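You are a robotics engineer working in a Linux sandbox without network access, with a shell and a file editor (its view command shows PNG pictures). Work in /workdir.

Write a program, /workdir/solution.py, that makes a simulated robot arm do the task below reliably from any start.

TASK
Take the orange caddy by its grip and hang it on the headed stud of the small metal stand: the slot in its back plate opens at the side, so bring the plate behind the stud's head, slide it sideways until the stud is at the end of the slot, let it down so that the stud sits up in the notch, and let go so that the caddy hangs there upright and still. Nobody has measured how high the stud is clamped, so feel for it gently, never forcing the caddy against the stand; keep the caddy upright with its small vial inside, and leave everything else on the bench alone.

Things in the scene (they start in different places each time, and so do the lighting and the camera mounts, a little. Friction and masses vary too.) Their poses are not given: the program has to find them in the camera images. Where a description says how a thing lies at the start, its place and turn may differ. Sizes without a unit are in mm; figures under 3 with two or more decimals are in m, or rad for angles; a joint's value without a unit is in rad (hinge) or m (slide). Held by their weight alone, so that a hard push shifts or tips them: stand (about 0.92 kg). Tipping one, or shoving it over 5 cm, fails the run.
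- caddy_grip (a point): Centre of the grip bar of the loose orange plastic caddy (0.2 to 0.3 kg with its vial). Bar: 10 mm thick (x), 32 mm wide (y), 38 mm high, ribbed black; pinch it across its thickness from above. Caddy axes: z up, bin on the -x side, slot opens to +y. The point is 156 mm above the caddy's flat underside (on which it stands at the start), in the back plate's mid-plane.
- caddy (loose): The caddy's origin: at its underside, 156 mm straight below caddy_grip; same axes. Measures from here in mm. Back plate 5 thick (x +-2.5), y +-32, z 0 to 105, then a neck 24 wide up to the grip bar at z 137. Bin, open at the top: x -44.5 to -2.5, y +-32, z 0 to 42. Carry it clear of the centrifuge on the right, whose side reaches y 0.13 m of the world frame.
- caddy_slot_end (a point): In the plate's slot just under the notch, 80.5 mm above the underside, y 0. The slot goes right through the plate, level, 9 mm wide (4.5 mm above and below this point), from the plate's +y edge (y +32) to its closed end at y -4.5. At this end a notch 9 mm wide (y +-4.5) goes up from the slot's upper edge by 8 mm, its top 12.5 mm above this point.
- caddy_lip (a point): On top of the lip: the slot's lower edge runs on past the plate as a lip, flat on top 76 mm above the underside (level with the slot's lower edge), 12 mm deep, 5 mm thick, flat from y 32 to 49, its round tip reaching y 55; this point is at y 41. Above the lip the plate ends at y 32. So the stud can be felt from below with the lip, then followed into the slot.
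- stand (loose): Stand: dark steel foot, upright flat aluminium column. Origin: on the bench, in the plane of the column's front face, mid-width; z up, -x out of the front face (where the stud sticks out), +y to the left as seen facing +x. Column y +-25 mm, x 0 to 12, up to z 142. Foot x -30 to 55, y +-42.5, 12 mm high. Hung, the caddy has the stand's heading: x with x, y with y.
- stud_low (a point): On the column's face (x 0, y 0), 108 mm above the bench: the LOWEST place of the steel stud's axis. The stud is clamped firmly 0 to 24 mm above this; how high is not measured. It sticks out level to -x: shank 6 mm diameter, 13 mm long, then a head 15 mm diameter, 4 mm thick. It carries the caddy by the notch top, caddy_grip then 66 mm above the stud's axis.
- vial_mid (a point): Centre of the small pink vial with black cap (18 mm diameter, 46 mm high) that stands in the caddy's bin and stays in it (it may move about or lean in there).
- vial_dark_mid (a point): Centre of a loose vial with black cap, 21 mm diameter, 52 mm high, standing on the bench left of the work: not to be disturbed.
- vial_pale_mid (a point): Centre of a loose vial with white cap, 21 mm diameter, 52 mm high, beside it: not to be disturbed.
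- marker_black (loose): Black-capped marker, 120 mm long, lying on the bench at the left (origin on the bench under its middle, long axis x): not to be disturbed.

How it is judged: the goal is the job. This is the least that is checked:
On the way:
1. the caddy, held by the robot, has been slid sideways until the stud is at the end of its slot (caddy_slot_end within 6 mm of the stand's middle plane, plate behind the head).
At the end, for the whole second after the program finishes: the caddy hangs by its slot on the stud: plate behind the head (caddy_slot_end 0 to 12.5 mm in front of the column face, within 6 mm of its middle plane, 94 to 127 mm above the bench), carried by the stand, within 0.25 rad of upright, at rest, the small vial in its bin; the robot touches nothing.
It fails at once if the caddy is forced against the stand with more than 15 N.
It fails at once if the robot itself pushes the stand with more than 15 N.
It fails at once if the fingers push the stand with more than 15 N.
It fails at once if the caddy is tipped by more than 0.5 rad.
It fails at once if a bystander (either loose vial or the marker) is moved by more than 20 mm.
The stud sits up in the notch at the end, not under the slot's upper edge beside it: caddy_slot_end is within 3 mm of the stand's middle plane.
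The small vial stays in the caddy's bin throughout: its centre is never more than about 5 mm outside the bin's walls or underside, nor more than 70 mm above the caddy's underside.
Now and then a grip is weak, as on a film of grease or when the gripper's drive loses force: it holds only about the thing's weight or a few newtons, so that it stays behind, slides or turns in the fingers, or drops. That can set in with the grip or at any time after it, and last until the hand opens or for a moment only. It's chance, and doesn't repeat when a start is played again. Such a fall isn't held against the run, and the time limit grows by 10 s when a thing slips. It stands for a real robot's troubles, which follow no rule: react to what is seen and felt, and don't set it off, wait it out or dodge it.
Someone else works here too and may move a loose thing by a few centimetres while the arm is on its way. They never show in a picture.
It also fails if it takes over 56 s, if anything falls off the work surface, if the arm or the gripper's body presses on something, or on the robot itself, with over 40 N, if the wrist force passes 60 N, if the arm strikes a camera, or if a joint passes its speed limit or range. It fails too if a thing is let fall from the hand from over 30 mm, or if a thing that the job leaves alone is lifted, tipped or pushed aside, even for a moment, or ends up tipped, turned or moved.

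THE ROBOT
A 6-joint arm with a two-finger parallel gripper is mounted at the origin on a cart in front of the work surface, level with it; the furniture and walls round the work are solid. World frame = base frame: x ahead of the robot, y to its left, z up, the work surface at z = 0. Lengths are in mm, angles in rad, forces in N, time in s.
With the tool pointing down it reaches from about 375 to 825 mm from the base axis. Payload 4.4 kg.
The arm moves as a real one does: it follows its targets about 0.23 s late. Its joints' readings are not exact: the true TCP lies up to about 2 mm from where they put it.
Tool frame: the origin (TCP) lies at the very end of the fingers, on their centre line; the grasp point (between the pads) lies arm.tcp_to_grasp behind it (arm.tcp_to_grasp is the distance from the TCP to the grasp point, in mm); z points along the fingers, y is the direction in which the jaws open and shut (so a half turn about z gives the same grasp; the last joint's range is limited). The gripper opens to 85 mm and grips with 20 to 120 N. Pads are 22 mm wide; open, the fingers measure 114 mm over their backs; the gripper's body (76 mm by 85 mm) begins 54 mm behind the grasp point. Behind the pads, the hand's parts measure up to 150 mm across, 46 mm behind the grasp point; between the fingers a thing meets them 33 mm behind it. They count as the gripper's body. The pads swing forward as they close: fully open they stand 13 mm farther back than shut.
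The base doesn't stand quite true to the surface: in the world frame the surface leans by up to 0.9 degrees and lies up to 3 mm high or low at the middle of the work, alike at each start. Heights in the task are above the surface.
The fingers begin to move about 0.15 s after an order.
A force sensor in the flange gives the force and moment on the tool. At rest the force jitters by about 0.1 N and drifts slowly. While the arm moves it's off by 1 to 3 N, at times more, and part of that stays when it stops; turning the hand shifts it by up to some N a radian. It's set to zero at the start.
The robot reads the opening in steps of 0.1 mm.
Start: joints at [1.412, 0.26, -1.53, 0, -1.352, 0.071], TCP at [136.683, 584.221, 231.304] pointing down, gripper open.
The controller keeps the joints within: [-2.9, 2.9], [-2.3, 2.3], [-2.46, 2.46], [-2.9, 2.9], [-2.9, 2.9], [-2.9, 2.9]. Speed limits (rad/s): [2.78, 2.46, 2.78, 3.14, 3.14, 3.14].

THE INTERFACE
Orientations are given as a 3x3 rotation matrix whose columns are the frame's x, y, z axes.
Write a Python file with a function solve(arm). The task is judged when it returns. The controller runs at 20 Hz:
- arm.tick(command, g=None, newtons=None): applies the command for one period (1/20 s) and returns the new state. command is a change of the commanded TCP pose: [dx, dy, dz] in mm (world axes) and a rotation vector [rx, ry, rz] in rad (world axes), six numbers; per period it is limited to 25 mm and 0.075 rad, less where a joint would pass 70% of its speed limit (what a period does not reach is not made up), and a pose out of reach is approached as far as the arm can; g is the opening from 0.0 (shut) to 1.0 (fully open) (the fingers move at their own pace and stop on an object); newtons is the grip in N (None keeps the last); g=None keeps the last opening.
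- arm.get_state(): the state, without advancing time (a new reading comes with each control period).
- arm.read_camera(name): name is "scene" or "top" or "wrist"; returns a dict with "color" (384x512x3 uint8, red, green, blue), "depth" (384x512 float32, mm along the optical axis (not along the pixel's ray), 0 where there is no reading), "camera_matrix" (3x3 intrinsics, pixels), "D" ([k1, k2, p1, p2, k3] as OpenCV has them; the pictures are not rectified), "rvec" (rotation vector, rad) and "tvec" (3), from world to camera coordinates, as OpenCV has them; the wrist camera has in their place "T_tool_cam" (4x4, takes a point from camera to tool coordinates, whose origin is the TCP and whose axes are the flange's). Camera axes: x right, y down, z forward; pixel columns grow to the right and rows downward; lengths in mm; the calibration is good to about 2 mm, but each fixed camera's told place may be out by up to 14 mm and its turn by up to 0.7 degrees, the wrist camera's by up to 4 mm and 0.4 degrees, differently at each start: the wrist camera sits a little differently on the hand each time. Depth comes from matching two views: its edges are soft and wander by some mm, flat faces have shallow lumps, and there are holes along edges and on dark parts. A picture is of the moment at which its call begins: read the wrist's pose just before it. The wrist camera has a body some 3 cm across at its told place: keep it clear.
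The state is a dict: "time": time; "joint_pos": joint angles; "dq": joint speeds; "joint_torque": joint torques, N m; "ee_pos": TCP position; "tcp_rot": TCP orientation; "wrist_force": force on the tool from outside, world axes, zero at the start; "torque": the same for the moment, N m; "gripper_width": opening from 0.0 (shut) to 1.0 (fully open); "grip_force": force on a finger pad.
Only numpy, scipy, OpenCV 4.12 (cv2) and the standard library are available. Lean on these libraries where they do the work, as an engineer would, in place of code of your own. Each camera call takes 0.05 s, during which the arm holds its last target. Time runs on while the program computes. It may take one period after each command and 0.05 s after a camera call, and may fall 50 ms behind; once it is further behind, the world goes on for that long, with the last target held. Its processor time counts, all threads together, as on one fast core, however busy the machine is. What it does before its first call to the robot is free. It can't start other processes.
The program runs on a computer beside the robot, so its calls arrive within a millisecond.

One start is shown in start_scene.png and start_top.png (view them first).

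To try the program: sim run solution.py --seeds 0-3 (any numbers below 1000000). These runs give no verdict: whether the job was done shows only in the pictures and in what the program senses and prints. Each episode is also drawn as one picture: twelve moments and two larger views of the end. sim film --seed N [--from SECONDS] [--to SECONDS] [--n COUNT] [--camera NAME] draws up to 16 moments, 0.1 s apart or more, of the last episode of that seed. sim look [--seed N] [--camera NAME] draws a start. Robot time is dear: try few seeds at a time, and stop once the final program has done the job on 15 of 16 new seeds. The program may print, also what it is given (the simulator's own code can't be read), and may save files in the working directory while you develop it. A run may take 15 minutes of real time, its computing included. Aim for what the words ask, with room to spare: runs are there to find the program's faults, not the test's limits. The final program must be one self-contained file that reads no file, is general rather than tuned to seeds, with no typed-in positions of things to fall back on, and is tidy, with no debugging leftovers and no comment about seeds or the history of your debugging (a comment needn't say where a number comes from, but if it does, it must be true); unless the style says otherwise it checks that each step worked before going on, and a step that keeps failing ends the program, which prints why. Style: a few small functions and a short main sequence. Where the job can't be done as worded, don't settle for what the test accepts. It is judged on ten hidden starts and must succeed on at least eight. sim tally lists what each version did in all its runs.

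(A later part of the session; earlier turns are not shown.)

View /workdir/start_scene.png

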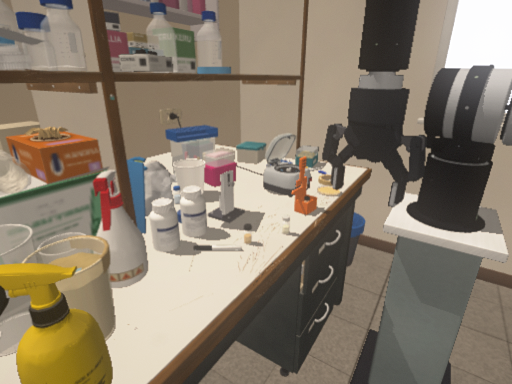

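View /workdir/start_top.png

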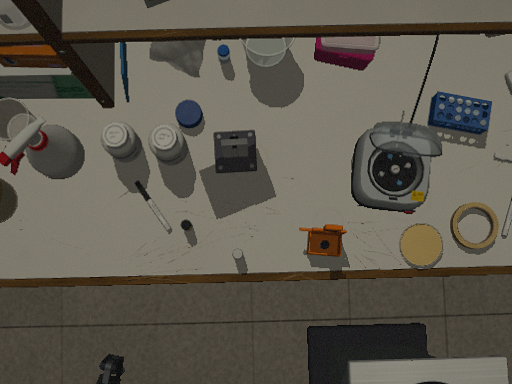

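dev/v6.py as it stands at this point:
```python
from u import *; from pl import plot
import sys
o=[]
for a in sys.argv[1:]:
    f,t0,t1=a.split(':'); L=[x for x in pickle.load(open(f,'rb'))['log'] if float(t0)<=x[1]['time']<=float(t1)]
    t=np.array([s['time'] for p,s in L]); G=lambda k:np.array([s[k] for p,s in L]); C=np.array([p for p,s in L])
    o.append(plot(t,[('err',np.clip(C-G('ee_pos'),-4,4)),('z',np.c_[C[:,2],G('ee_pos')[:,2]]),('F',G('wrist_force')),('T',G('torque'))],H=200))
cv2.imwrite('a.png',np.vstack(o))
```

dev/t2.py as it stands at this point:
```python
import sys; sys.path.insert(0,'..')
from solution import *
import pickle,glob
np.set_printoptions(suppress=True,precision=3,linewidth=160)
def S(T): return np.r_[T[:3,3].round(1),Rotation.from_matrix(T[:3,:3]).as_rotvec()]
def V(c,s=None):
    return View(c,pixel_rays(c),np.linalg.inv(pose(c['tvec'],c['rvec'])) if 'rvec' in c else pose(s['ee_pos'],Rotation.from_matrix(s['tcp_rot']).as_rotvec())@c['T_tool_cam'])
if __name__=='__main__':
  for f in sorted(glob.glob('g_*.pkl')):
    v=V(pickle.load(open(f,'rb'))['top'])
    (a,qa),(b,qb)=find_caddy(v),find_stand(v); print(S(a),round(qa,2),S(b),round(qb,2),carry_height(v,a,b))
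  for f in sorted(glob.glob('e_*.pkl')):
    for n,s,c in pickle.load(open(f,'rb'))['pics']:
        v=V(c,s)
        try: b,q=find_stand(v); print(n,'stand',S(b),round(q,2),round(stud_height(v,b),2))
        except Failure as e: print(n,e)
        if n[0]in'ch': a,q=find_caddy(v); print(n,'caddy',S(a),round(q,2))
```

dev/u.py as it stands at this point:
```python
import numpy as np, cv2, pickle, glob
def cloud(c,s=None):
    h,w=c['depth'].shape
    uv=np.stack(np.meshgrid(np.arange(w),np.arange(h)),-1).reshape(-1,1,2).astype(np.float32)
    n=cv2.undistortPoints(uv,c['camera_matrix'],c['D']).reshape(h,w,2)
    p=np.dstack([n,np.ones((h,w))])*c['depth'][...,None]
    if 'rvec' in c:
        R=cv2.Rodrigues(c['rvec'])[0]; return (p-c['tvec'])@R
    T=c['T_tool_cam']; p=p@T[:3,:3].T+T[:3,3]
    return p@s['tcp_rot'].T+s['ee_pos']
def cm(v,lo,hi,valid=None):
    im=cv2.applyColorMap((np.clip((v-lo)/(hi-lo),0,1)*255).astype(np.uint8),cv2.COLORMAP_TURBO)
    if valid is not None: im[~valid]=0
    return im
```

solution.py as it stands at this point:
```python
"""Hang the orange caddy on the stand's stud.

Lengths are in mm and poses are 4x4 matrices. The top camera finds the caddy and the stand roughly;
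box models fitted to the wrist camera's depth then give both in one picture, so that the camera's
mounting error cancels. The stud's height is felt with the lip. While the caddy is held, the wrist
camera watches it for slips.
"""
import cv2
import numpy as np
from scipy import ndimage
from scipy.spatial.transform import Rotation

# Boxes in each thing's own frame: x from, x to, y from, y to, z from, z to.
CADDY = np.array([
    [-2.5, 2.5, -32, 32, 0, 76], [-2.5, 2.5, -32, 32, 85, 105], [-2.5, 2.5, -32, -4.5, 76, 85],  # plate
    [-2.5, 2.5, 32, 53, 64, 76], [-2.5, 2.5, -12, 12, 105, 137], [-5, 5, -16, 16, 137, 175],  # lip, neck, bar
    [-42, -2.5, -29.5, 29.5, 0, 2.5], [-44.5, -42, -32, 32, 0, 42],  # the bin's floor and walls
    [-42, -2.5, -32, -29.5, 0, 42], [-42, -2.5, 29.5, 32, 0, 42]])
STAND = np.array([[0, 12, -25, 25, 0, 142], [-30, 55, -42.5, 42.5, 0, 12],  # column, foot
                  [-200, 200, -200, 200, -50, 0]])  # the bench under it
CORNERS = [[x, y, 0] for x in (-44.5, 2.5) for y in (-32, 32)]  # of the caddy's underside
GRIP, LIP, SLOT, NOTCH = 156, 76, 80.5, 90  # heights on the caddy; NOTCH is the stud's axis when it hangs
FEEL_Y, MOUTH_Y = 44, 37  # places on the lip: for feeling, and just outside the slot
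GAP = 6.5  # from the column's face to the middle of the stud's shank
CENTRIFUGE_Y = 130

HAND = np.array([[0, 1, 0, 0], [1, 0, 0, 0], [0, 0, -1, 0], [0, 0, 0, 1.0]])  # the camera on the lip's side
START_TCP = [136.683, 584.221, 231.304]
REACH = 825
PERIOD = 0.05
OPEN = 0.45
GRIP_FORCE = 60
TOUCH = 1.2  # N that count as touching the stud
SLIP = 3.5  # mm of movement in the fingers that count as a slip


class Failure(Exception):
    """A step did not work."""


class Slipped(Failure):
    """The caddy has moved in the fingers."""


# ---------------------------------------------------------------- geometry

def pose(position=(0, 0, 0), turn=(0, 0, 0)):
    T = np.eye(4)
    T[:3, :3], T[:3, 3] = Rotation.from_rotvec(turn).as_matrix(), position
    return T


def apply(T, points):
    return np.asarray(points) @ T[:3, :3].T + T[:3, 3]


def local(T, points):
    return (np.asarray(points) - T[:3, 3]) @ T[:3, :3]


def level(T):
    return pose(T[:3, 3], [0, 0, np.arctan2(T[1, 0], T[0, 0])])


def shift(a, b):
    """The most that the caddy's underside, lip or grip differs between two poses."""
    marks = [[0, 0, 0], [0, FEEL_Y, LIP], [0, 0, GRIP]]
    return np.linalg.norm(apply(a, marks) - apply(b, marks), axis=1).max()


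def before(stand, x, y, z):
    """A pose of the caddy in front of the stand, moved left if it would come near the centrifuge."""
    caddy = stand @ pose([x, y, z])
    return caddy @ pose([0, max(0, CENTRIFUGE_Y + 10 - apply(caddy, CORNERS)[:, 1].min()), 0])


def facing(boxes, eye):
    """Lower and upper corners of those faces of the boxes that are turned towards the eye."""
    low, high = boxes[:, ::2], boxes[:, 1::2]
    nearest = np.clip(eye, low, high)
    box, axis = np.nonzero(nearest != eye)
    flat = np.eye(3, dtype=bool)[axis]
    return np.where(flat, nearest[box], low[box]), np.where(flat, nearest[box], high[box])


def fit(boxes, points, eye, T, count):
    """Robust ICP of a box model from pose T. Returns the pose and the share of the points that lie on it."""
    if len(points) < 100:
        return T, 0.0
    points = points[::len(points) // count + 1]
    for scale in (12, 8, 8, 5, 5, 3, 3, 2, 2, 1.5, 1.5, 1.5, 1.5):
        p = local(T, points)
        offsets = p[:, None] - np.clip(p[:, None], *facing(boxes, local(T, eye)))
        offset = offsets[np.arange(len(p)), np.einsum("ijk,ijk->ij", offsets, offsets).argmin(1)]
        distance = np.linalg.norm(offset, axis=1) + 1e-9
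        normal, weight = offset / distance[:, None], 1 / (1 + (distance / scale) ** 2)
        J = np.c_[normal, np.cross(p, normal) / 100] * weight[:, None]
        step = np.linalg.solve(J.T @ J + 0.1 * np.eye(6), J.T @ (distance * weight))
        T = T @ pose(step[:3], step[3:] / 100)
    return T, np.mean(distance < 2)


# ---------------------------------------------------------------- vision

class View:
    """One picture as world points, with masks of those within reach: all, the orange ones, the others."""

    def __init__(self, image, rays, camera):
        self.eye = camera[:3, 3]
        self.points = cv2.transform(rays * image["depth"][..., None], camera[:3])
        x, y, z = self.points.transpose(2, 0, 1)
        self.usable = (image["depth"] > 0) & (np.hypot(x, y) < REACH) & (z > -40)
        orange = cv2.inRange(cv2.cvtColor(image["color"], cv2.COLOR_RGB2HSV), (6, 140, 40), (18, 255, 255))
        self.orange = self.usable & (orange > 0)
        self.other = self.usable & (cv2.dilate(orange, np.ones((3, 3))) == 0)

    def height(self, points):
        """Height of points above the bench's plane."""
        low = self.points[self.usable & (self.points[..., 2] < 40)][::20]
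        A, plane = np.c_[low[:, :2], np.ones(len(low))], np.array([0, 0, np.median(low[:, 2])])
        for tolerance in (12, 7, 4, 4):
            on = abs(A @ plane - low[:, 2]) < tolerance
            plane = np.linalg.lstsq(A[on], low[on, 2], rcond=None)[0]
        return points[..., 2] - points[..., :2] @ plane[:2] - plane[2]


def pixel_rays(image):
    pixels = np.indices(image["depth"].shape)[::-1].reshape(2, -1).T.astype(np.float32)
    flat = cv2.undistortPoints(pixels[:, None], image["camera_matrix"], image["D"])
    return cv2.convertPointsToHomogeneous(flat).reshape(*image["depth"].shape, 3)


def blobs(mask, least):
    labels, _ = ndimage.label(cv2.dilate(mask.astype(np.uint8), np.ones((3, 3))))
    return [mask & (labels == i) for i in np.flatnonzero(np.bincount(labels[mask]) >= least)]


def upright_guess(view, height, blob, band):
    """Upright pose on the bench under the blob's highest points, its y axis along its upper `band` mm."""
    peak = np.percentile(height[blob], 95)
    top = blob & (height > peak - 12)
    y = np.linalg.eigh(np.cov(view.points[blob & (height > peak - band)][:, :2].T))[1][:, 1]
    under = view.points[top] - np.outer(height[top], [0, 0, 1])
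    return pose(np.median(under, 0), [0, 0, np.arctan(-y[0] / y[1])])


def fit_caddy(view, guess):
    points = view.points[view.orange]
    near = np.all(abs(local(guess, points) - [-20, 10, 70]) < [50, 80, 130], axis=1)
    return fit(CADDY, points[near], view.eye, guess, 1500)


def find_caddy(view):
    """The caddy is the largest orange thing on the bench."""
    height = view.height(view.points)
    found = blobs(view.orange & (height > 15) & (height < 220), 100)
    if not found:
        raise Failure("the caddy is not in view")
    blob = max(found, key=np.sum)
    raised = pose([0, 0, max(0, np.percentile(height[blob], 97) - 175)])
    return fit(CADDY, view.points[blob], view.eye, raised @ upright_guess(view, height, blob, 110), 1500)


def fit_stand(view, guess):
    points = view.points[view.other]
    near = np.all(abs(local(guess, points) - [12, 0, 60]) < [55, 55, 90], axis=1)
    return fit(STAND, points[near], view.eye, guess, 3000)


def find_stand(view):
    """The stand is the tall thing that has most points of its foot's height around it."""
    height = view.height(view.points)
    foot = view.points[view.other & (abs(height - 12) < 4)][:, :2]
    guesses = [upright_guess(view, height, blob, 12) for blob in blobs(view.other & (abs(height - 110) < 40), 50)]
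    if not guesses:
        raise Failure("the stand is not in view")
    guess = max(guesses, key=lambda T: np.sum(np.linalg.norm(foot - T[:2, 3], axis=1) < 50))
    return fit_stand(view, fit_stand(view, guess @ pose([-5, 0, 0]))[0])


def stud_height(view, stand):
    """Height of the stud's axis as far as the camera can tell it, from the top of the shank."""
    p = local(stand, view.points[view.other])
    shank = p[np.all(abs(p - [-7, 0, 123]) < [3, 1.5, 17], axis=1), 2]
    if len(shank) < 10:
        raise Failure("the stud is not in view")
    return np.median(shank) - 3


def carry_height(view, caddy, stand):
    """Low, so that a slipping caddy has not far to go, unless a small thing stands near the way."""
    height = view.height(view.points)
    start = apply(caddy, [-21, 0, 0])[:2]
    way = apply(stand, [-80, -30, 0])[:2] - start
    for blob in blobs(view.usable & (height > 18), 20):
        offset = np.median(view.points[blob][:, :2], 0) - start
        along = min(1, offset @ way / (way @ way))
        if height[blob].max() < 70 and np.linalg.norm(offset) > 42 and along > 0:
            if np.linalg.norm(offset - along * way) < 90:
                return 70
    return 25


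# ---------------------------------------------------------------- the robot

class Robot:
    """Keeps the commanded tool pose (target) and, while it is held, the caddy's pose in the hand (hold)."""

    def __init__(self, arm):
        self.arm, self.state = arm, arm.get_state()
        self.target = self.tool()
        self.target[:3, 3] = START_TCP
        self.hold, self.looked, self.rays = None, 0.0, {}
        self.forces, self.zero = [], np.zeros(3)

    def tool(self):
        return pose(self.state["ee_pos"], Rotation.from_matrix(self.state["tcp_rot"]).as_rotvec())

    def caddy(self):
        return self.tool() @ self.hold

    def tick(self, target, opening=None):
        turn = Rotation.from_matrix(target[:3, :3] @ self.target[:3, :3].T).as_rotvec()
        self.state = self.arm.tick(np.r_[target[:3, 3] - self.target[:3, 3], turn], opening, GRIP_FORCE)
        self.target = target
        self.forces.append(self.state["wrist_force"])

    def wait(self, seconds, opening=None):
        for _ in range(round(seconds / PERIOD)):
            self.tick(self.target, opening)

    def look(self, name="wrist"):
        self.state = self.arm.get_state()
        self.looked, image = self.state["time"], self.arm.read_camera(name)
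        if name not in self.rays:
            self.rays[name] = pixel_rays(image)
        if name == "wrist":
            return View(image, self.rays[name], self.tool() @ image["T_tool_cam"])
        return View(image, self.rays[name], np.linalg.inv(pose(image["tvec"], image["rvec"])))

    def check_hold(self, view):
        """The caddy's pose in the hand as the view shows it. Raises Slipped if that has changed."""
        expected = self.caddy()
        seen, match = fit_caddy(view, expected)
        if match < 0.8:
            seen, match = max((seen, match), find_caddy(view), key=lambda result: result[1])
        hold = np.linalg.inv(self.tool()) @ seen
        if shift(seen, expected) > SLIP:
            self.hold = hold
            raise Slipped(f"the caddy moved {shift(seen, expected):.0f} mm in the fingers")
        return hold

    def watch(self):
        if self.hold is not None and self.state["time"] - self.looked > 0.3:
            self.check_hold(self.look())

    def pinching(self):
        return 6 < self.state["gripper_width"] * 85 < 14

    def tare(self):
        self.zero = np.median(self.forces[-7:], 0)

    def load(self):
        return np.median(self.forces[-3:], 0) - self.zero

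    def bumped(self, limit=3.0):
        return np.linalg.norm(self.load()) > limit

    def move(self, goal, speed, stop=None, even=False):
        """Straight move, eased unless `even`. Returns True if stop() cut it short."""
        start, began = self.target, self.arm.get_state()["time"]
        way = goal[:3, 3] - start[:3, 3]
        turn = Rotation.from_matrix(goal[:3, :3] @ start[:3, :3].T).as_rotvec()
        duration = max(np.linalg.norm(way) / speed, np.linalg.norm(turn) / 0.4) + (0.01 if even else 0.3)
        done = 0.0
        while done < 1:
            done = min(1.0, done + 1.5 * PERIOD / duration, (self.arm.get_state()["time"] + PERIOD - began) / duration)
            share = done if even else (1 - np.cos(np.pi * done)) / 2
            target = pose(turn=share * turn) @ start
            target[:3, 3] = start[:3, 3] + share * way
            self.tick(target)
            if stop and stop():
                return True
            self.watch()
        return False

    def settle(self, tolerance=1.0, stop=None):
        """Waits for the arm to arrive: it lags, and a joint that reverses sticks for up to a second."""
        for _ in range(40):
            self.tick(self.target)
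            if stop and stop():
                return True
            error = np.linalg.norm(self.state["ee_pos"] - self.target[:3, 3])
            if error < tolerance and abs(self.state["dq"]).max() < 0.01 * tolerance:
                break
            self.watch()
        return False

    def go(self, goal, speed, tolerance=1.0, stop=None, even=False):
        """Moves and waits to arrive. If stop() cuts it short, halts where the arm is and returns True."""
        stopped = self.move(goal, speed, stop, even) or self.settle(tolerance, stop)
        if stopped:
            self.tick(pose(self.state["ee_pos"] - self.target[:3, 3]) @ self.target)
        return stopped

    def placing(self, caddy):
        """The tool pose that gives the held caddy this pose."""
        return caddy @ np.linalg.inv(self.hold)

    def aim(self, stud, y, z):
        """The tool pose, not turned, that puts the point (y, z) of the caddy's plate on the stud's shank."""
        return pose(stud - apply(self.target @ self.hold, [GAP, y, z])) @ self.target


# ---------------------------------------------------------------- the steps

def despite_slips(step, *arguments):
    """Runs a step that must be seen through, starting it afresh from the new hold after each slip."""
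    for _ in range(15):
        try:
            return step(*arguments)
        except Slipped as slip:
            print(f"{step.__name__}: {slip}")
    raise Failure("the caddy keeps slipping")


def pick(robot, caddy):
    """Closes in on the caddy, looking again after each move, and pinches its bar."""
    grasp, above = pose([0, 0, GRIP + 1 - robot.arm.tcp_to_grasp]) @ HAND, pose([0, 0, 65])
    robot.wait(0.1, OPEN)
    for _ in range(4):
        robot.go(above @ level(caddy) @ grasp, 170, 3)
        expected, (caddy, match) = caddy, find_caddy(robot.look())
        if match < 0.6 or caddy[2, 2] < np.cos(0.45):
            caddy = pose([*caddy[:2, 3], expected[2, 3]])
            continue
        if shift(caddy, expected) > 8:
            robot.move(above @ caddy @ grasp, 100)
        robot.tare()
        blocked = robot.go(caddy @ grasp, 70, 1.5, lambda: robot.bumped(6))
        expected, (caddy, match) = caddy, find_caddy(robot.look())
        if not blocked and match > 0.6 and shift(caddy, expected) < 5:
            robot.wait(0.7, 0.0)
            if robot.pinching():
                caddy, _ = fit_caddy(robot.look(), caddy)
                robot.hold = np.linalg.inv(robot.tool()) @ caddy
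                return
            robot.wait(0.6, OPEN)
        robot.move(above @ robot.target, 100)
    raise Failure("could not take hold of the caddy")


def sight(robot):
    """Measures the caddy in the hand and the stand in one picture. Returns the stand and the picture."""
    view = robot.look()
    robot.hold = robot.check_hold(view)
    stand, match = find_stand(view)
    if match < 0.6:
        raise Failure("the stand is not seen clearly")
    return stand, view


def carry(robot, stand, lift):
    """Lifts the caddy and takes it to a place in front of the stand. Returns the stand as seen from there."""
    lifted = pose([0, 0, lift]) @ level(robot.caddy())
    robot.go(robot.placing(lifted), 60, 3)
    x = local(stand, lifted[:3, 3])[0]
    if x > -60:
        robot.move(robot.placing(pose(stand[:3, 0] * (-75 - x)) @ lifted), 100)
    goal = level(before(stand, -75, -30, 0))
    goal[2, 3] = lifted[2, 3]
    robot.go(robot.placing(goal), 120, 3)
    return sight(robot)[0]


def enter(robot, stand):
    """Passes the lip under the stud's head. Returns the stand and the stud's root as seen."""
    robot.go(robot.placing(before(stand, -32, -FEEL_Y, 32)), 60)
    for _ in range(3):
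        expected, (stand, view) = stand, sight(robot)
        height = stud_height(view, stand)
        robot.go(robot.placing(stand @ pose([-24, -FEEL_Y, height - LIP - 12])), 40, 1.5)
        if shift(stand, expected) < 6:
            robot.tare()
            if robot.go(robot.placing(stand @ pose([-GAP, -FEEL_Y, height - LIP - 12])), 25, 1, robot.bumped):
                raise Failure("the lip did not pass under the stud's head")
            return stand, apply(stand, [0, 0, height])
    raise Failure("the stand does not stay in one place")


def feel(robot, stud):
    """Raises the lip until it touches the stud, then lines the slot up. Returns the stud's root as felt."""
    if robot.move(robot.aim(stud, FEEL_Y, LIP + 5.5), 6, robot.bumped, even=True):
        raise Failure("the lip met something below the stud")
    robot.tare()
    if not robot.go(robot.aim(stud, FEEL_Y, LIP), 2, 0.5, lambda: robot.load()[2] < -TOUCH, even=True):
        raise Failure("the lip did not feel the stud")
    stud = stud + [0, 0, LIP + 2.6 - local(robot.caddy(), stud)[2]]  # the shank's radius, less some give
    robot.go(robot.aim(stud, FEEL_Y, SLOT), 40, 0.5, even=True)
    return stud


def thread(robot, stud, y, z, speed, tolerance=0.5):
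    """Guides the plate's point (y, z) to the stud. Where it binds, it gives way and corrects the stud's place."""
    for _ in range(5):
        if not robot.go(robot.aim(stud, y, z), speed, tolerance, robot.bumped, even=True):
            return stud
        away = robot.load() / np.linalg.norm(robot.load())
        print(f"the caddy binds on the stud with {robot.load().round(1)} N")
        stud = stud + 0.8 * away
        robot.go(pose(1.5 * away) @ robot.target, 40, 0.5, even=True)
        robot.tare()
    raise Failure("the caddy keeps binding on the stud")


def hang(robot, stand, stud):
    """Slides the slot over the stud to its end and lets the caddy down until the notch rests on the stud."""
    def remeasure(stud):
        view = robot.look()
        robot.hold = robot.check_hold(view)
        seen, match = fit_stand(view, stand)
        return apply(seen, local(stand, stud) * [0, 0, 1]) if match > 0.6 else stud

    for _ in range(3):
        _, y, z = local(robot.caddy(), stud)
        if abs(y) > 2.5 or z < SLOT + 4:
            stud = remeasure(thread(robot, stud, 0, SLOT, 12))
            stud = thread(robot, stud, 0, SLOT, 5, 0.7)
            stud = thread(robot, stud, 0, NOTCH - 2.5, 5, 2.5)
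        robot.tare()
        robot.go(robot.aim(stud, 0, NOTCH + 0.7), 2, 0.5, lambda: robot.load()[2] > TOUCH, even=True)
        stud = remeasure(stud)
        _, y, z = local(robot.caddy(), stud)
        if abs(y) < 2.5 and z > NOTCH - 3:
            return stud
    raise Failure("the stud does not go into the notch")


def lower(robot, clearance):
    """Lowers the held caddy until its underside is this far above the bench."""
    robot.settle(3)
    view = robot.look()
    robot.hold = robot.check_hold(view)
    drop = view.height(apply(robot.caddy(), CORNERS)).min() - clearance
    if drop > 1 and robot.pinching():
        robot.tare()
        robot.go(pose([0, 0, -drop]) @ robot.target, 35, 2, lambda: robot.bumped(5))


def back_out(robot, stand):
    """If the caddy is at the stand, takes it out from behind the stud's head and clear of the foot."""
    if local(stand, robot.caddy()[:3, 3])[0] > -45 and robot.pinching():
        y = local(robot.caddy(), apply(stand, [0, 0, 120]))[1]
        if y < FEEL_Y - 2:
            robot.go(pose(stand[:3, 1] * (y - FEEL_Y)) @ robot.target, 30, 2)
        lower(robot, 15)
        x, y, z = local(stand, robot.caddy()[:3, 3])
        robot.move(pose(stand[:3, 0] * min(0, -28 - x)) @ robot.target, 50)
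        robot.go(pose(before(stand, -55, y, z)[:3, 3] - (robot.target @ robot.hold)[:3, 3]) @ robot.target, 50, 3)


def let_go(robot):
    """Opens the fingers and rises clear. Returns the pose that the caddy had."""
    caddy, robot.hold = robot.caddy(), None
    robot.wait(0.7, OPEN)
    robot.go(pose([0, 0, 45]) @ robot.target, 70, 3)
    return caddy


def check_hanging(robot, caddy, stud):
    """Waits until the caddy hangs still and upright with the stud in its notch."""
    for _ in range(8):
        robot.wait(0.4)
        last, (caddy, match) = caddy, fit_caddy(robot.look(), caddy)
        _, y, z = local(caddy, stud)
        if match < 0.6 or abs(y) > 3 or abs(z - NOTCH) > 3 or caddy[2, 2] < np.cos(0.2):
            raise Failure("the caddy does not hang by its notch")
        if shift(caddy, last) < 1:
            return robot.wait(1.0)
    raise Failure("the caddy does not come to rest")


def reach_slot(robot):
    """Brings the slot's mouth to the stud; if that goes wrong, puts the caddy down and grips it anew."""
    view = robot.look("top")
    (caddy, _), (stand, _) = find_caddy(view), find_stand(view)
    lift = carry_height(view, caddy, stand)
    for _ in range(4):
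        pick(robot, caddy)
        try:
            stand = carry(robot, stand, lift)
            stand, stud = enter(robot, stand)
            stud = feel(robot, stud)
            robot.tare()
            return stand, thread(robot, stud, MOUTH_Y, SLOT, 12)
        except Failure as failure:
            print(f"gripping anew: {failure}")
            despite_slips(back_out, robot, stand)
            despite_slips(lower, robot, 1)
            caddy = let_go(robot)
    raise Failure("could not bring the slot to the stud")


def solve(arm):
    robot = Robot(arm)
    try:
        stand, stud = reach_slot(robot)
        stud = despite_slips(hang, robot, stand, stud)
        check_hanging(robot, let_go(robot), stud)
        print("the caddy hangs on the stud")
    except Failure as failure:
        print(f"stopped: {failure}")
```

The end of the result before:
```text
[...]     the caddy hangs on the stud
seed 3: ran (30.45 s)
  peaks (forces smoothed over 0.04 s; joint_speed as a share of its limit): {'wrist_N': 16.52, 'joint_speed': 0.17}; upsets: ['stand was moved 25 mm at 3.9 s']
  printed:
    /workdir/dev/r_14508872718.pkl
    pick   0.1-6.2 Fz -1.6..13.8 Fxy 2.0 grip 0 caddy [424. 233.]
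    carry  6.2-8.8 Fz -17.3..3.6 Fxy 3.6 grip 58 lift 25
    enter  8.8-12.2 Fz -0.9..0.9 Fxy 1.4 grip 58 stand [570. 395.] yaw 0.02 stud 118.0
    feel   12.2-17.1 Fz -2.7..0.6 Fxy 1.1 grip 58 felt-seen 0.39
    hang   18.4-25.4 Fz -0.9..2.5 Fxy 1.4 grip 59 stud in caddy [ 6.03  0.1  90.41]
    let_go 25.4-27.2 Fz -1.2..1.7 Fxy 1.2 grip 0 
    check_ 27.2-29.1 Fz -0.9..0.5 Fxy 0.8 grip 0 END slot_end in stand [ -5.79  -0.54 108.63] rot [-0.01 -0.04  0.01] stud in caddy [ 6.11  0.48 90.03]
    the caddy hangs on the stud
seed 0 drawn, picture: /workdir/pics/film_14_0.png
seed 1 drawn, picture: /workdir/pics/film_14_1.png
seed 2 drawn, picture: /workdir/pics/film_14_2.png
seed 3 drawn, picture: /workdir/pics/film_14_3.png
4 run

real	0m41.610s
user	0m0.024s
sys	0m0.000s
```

```bash
cd /workdir/dev; python3 v6.py r_14508736950.pkl:11:27 r_14508816061.pkl:12:28; cd ..; sim film --seed 2 --from 10 --to 30 --n 12 --camera wrist
```

View /workdir/dev/a.png

View /workdir/pics/film_14_2.png

```text
picture: /workdir/pics/part_0_2.png
```

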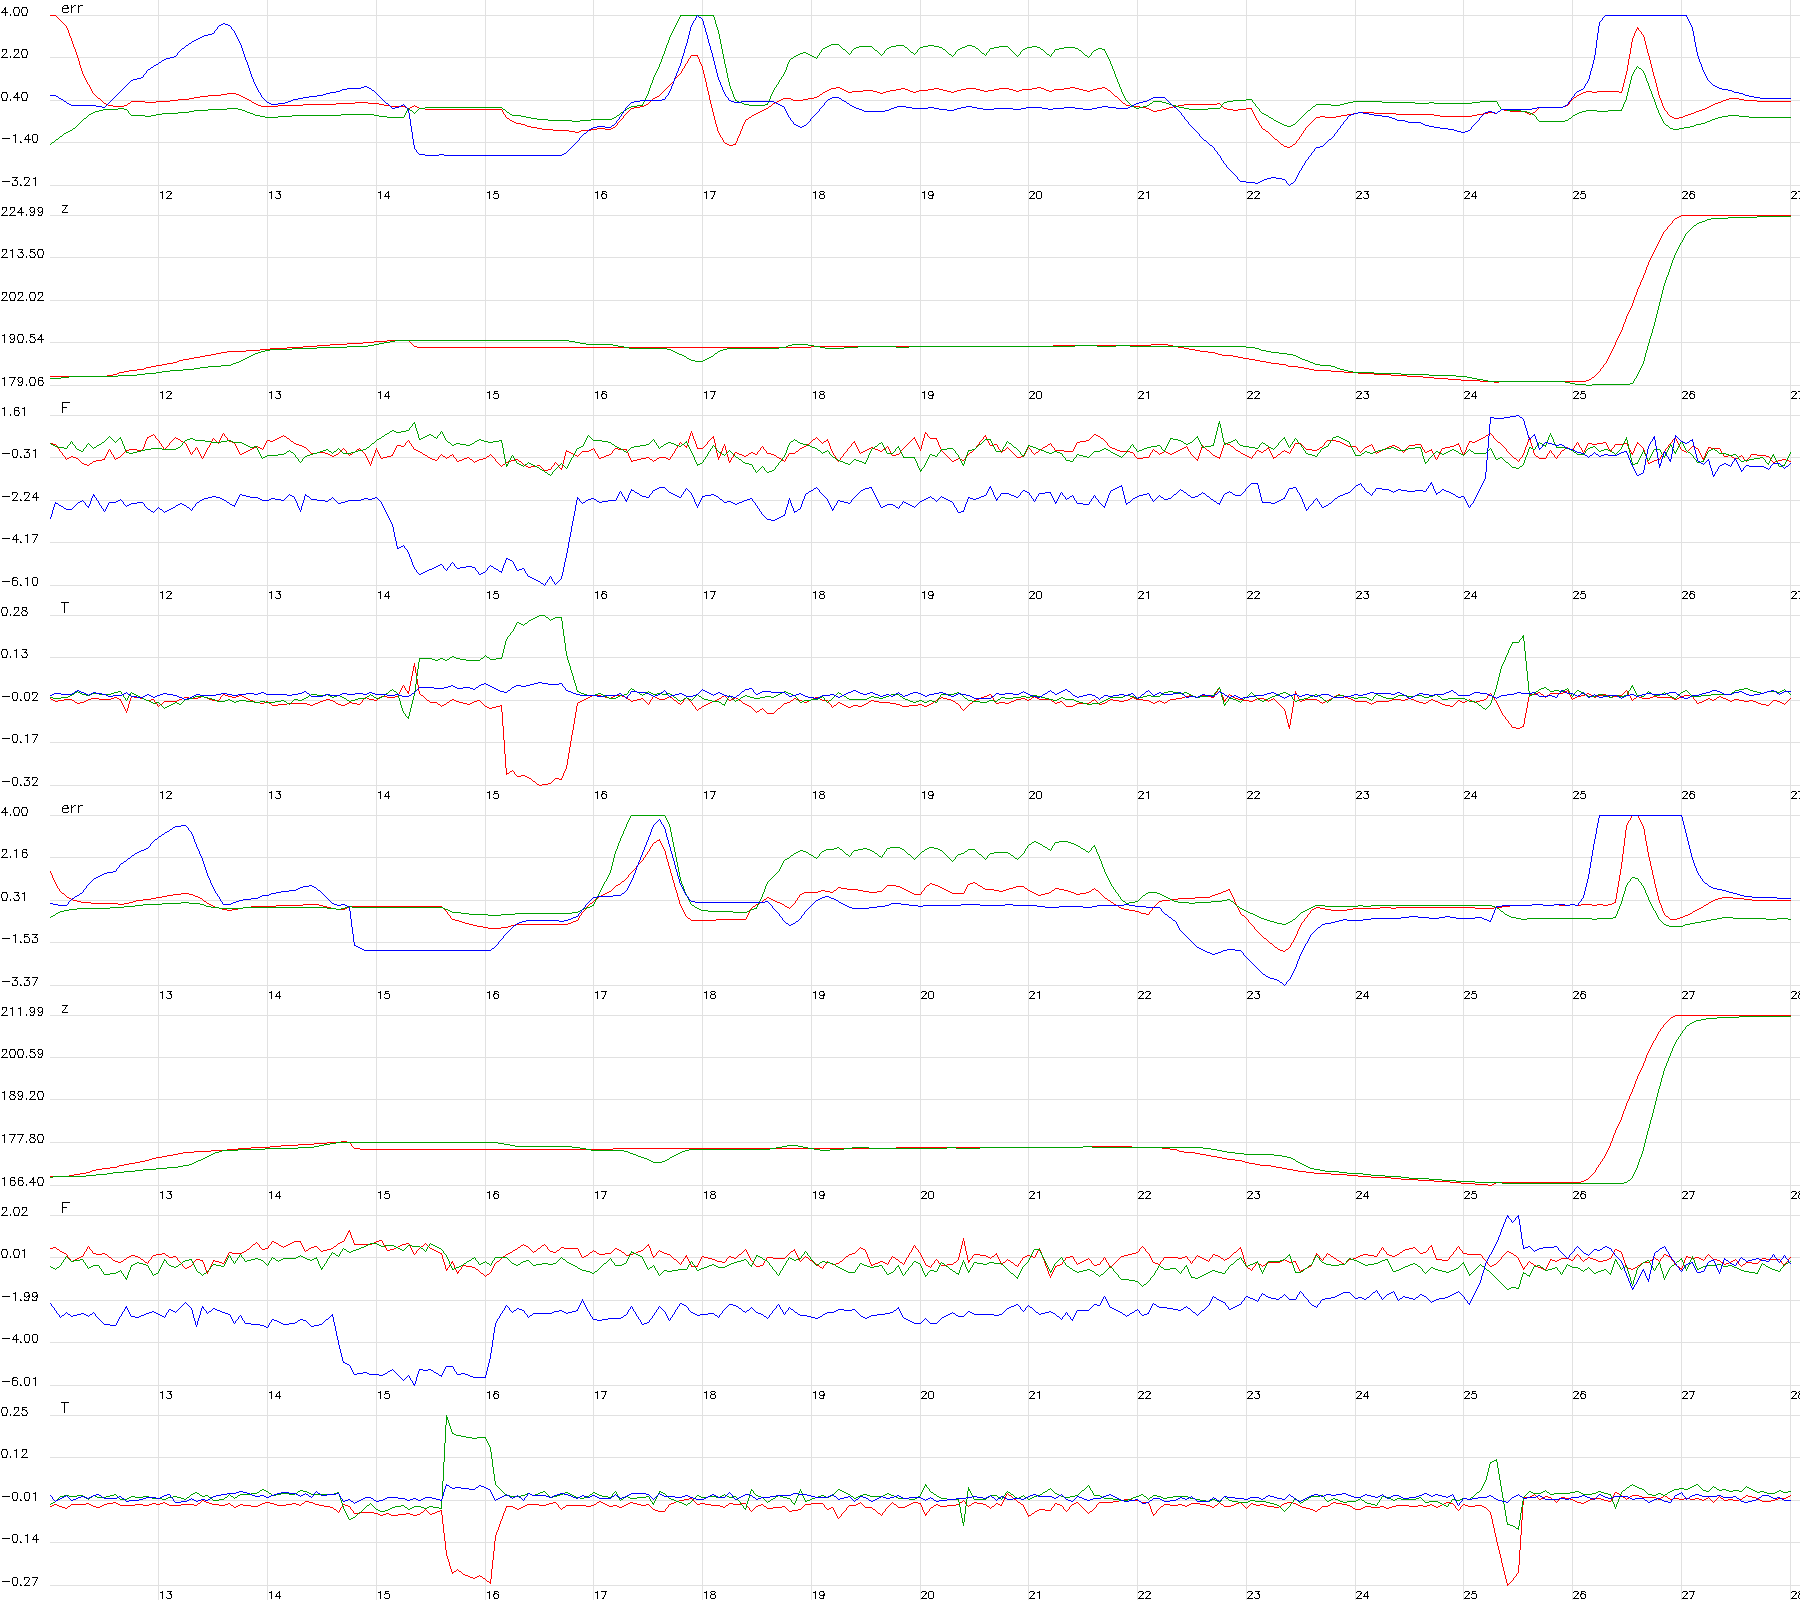

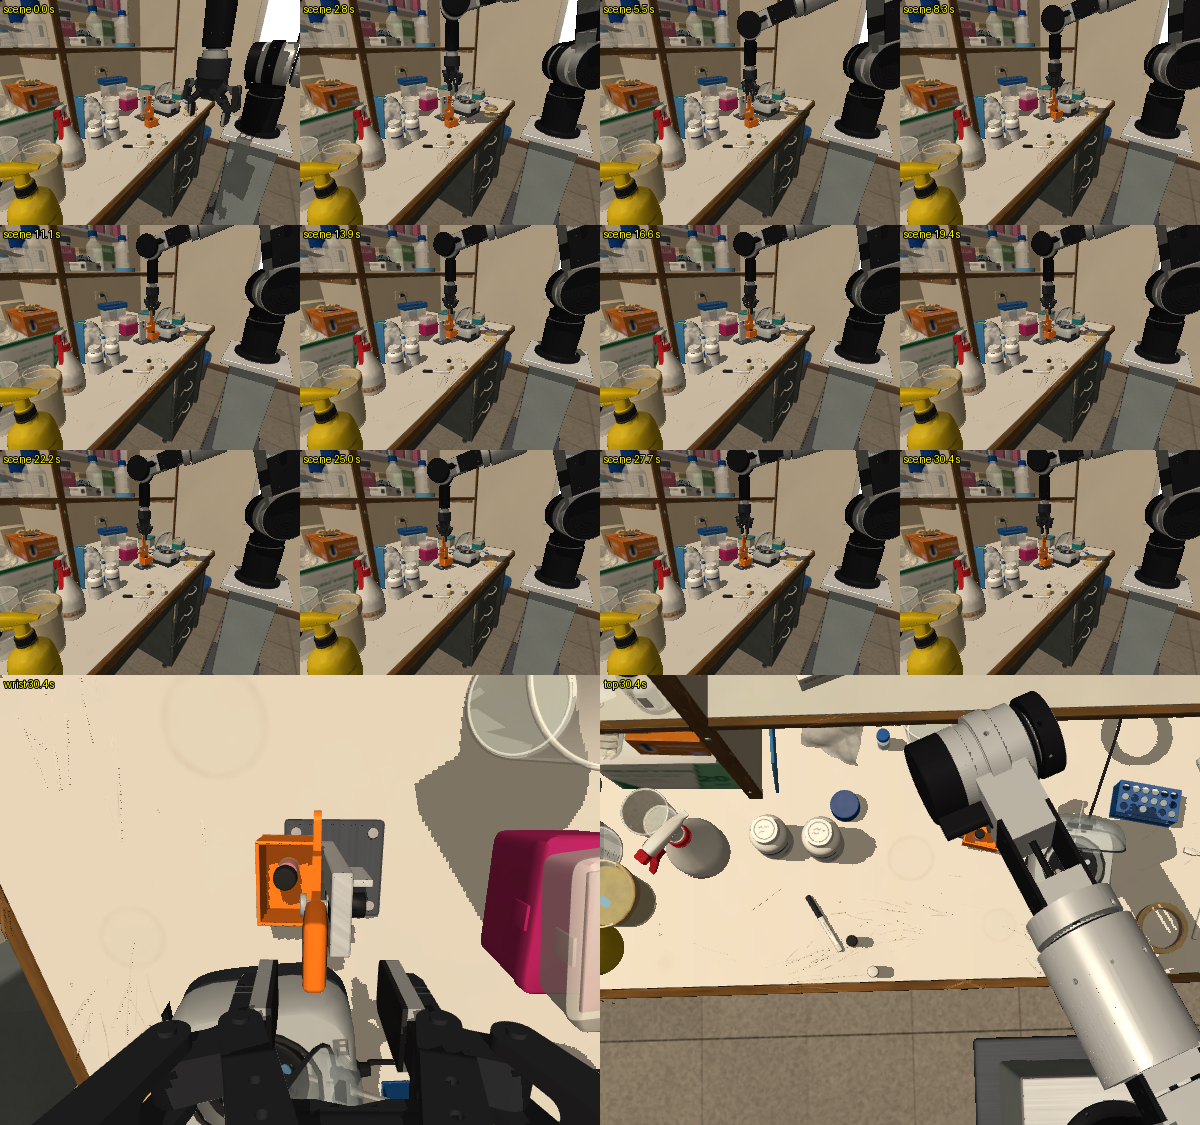

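```bash
cd /workdir; python3 - <<'E'
t=open('solution.py').read()
a="            stud = thread(robot, stud, 0, NOTCH - 2.5, 5, 2.5)\n"
assert a in t
t=t.replace(a,"            stud = thread(robot, stud, 0, SLOT + 2, 10, 0.9)  # the joints reverse before the notch is entered\n            stud = thread(robot, stud, 0, NOTCH - 2.5, 5, 1.5)\n")
open('solution.py','w').write(t)
open('dev/survey.py','w').write(t+'''
import pickle,time
def solve(arm):
    r=Robot(arm); c=arm.read_camera("top"); pickle.dump({'top':c},open('/workdir/dev/s_%d.pkl'%(time.time()*1e6%1e11),'wb'))
    v=r.look("top"); (a,qa),(b,qb)=find_caddy(v),find_stand(v); Y=lambda T:round(float(np.arctan2(T[1,0],T[0,0])),2)
    print('RES',a[:2,3].round(),Y(a),round(qa,2),b[:2,3].round(),Y(b),round(qb,2),'tilt',np.arccos([a[2,2],b[2,2]]).round(2),carry_height(v,a,b),'corner',apply(b@pose([-24,-44,0]),CORNERS)[:,1].min().round())
''')
E
sim run dev/survey.py --seeds 10-33 | grep -E "RES|Trace|rror" | cat -n; cd dev; cat > t3.py <<'E'
from t2 import *
ims=[]
for f in sorted(glob.glob('s_*.pkl')):
    c=pickle.load(open(f,'rb'))['top']; v=V(c); (a,qa),(b,qb)=find_caddy(v),find_stand(v); im=c['color'][...,::-1].copy()
    pr=lambda P:cv2.projectPoints(np.array(P,float),c['rvec'],c['tvec'],c['camera_matrix'],c['D'])[0].round().astype(np.int32)
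    cv2.polylines(im,[pr(apply(b,[[-30,-42,12],[55,-42,12],[55,42,12],[-30,42,12]]))],True,(0,255,0))
    cv2.polylines(im,[pr(apply(a,np.array(CORNERS)[[0,1,3,2]]))],True,(255,0,0))
    cv2.polylines(im,[pr(apply(b@pose([-24,-44,30]),np.array(CORNERS)[[0,1,3,2]]))],True,(255,0,255))
    im=im[90:290,130:430].copy(); cv2.putText(im,str(carry_height(v,a,b)),(3,15),0,.5,(0,0,255)); ims.append(im)
cv2.imwrite('a.png',np.vstack([np.hstack(ims[i:i+6]) for i in range(0,24,6)]))
E
python3 t3.py
```

View /workdir/dev/a.png

```text
     1	    RES [379. 240.] 0.31 0.51 [507. 412.] -0.21 0.46 tilt [0.04 0.03] 70 corner 342.0
     2	    RES [486. 249.] -0.29 0.77 [596. 281.] -0.31 0.42 tilt [0.03 0.02] 25 corner 215.0
     3	    RES [412. 284.] -0.34 0.69 [533. 388.] -0.21 0.46 tilt [0.04 0.02] 25 corner 319.0
     4	    RES [450. 340.] -0.4 0.62 [537. 402.] -0.16 0.45 tilt [0.01 0.02] 70 corner 331.0
     5	    RES [484. 388.] 0.23 0.63 [577. 337.] 0.15 0.51 tilt [0.05 0.02] 25 corner 252.0
     6	seed 15: stopped at 0.10 s: the program stopped with an error, or used up its computing time (0.1 s)
     7	    Traceback (most recent call last):
     8	    RES [388. 227.] 0.32 0.54 [585. 350.] -0.03 0.44 tilt [0.04 0.01] 25 corner 275.0
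     9	    RES [363. 327.] 0.08 0.45 [586. 360.] -0.05 0.48 tilt [0.01 0.01] 25 corner 285.0
    10	    RES [537. 322.] 0.05 0.67 [616. 298.] -0.23 0.44 tilt [0.03 0.01] 25 corner 230.0
    11	    RES [486. 343.] 0.01 0.66 [591. 352.] -0.21 0.43 tilt [0.02 0.03] 25 corner 283.0
    12	    RES [442. 212.] 0.42 0.55 [596. 252.] 0.05 0.47 tilt [0.02 0.02] 25 corner 173.0
    13	    RES [533. 337.] -0.29 0.59 [601. 289.] -0.24 0.44 tilt [0.12 0.04] 25 corner 220.0
    14	    RES [452. 302.] 0.22 0.68 [578. 266.] 0.11 0.48 tilt [0.02 0.  ] 25 corner 183.0
    15	    RES [504. 239.] -0.17 0.69 [615. 346.] -0.36 0.47 tilt [0.03 0.03] 25 corner 283.0
    16	    RES [462. 335.] -0.3 0.64 [548. 312.] 0.05 0.47 tilt [0.03 0.03] 25 corner 233.0
    17	    RES [434. 258.] 0.24 0.65 [549. 355.] -0.1 0.43 tilt [0.05 0.01] 25 corner 282.0
    18	    RES [460. 358.] -0.26 0.64 [599. 280.] 0.05 0.47 tilt [0.01 0.02] 25 corner 201.0
    19	    RES [549. 199.] -0.23 0.67 [583. 357.] -0.09 0.46 tilt [0.03 0.02] 25 corner 283.0
    20	    RES [457. 234.] 0.39 0.41 [576. 336.] -0.24 0.47 tilt [0.02 0.04] 25 corner 268.0
    21	    RES [420. 228.] -0.12 0.6 [501. 240.] -0.08 0.47 tilt [0.04 0.02] 25 corner 166.0
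    22	    RES [453. 272.] -0.29 0.68 [572. 241.] 0.01 0.48 tilt [0.01 0.02] 25 corner 164.0
    23	    RES [488. 266.] -0.24 0.7 [612. 362.] -0.02 0.45 tilt [0.04 0.02] 25 corner 286.0
    24	    RES [448. 244.] 0.13 0.64 [568. 392.] -0.11 0.49 tilt [0.04 0.01] 25 corner 319.0
    25	    RES [413. 277.] 0.05 0.55 [545. 322.] -0.08 0.42 tilt [0.02 0.01] 25 corner 248.0
Traceback (most recent call last):
  File "/workdir/dev/t3.py", line 4, in <module>
    c=pickle.load(open(f,'rb'))['top']; v=V(c); (a,qa),(b,qb)=find_caddy(v),find_stand(v); im=c['color'][...,::-1].copy()
                                                              ~~~~~~~~~~^^^
  File "/workdir/dev/../solution.py", line 158, in find_caddy
    raise Failure("the caddy is not in view")
solution.Failure: the caddy is not in view
```

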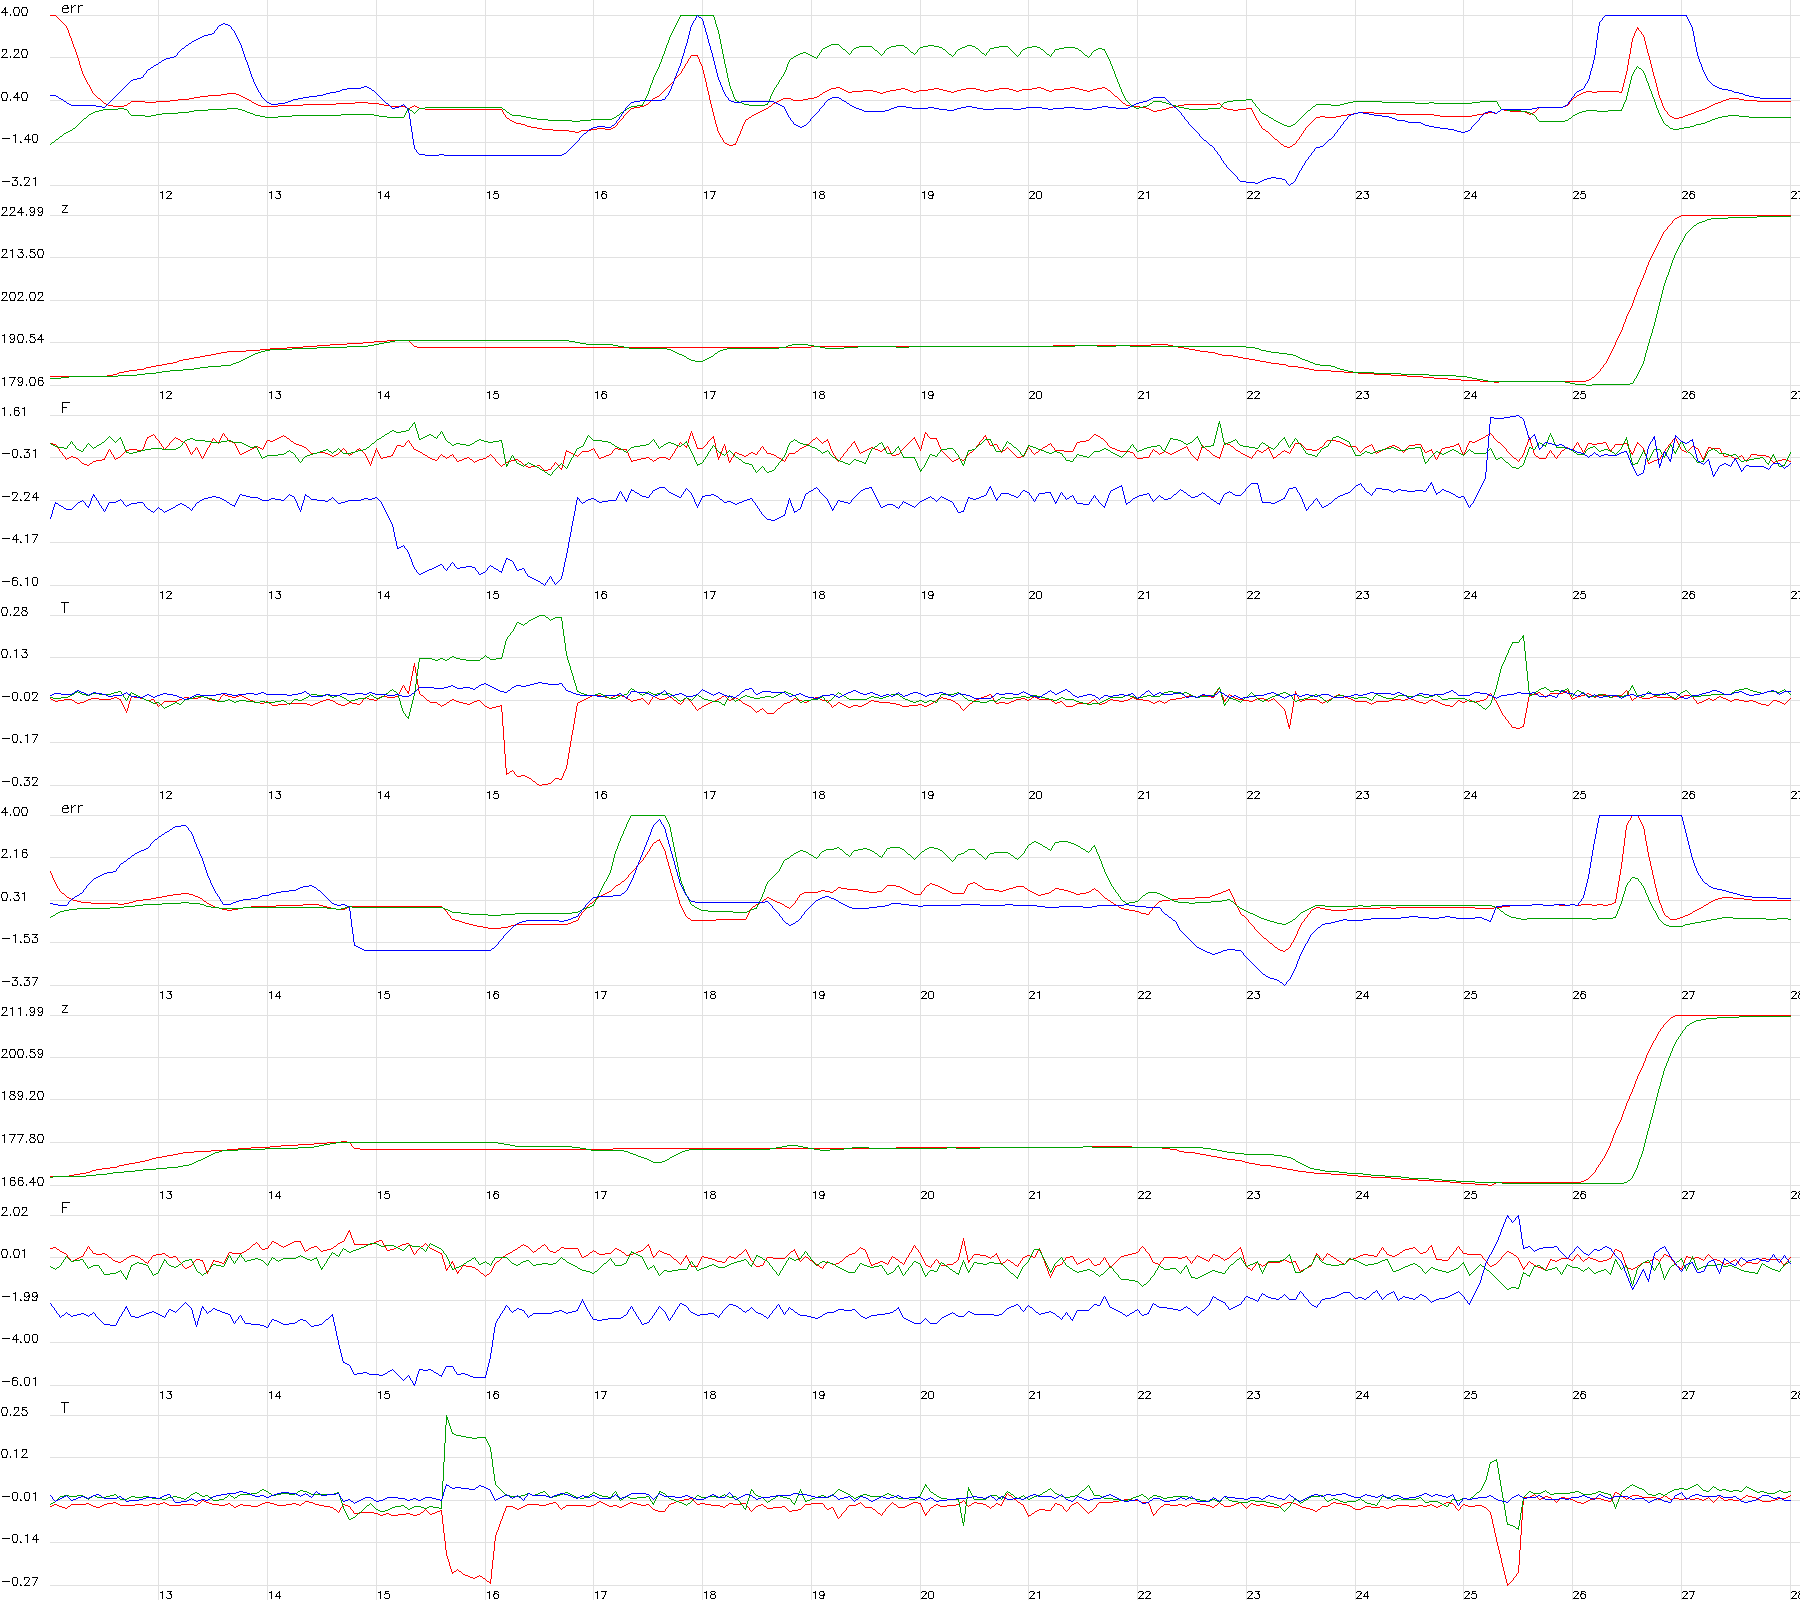

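```bash
cd /workdir/dev; cat > t4.py <<'E'
from t2 import *
from u import cm
for f in sorted(glob.glob('s_*.pkl')):
    c=pickle.load(open(f,'rb'))['top']; v=V(c); h=v.height(v.points); hsv=cv2.cvtColor(c['color'],cv2.COLOR_RGB2HSV)
    m=v.usable&(h>15)&(h<220)&(hsv[...,1]>130)&(hsv[...,0]<30)&(v.points[...,0]<600)
    print(f,[int(b.sum()) for b in blobs(v.orange&(h>15)&(h<220),20)],np.percentile(hsv[m],[10,50,90],axis=0).T.ravel() if m.any() else None,np.median(hsv[v.usable&(abs(h)<3)],0))
    try: find_caddy(v)
    except Failure:
        o=c['color'][...,::-1].copy(); o[v.orange]=(0,255,0); cv2.imwrite('a.png',np.hstack([c['color'][...,::-1],o,cm(h,-10,200,v.usable)]))
E
python3 t4.py
```

View /workdir/dev/a.png

```text
s_14590559243.pkl [643] [ 10.  13.  23. 172. 220. 241.  60. 100. 149.] [ 20.  37. 141.]
s_14590866387.pkl [322] [ 10.   13.   23.  132.  184.  238.   85.2 143.  171. ] [ 19.  45. 152.]
s_14590866961.pkl [454] [ 10.  12.  23. 147. 191. 226.  84. 132. 170.] [ 23.  32. 144.]
s_14590938904.pkl [303] [ 11.  17.  24. 170. 222. 243.  58. 119. 149.] [ 25.  28. 145.]
s_14593043388.pkl [520] [ 12.  14.  22. 133. 224. 242.  82. 130. 163.] [ 19.  44. 148.]
s_14593677862.pkl [243] [ 10.   16.   25.  159.6 227.  245.   52.2 120.  148. ] [ 45.  21. 149.]
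s_14593678975.pkl [61, 30, 59, 34] [ 10.  18.  24. 140. 167. 204.  96. 128. 146.] [ 84.   9. 145.]
s_14593915990.pkl [315] [ 11.   18.   25.  133.  164.5 214.3  88.  126.  136. ] [ 22.  52. 133.]
s_14595633806.pkl [625] [ 11.  14.  22. 135. 224. 242.  74. 124. 167.] [ 20.  44. 138.]
s_14595815135.pkl [483] [ 10.  14.  25. 134. 188. 234.  64. 116. 145.] [ 20.  40. 139.]
s_14596475236.pkl [182, 107] [ 10.  14.  24. 139. 183. 235.  85. 121. 144.] [ 25.  26. 140.]
s_14596575787.pkl [275] [ 11.  13.  22. 138. 182. 209.  87. 124. 155.] [ 21.  38. 131.]
s_14598377247.pkl [659] [ 10.  13.  21. 134. 215. 240.  63. 112. 141.] [ 19.  52. 133.]
s_14598445235.pkl [285] [ 11.  18.  24. 174. 225. 241.  67. 121. 146.] [ 45.  16. 146.]
s_14599307134.pkl [296] [ 10.   12.   23.  139.  177.  213.2  83.  124.  170. ] [ 20.  41. 155.]
s_14599438374.pkl [271] [  8.   17.   24.  141.  177.5 237.   55.1 113.  136. ] [107.  12. 138.]
s_14601025046.pkl [451] [ 10.   15.   24.  151.  182.  219.2  76.  115.  146. ] [ 21.  26. 138.]
s_14601269457.pkl [686] [  9.  13.  24. 148. 210. 239.  50.  91. 141.] [ 23.  35. 139.]
s_14602121187.pkl [452] [ 11.   14.   24.  179.  226.  244.   57.5 113.  157. ] [ 21.  22. 148.]
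s_14602206319.pkl [508] [ 11.  15.  24. 134. 221. 243.  66. 128. 154.] [ 19.  46. 142.]
s_14603637895.pkl [492] [ 10.  13.  23. 157. 204. 239.  54.  90. 145.] [ 20.  28. 137.]
s_14603965253.pkl [532] [ 10.  15.  25. 134. 205. 236.  51. 107. 151.] [ 36.  32. 152.]
s_14604961707.pkl [306] [  9.   18.   24.  175.  224.  241.1  45.  102.  128. ] [102.  12. 129.]
s_14604963414.pkl [306] [ 11.   15.   24.  181.8 233.  245.   62.8 115.  142. ] [ 90.   4. 139.]
```

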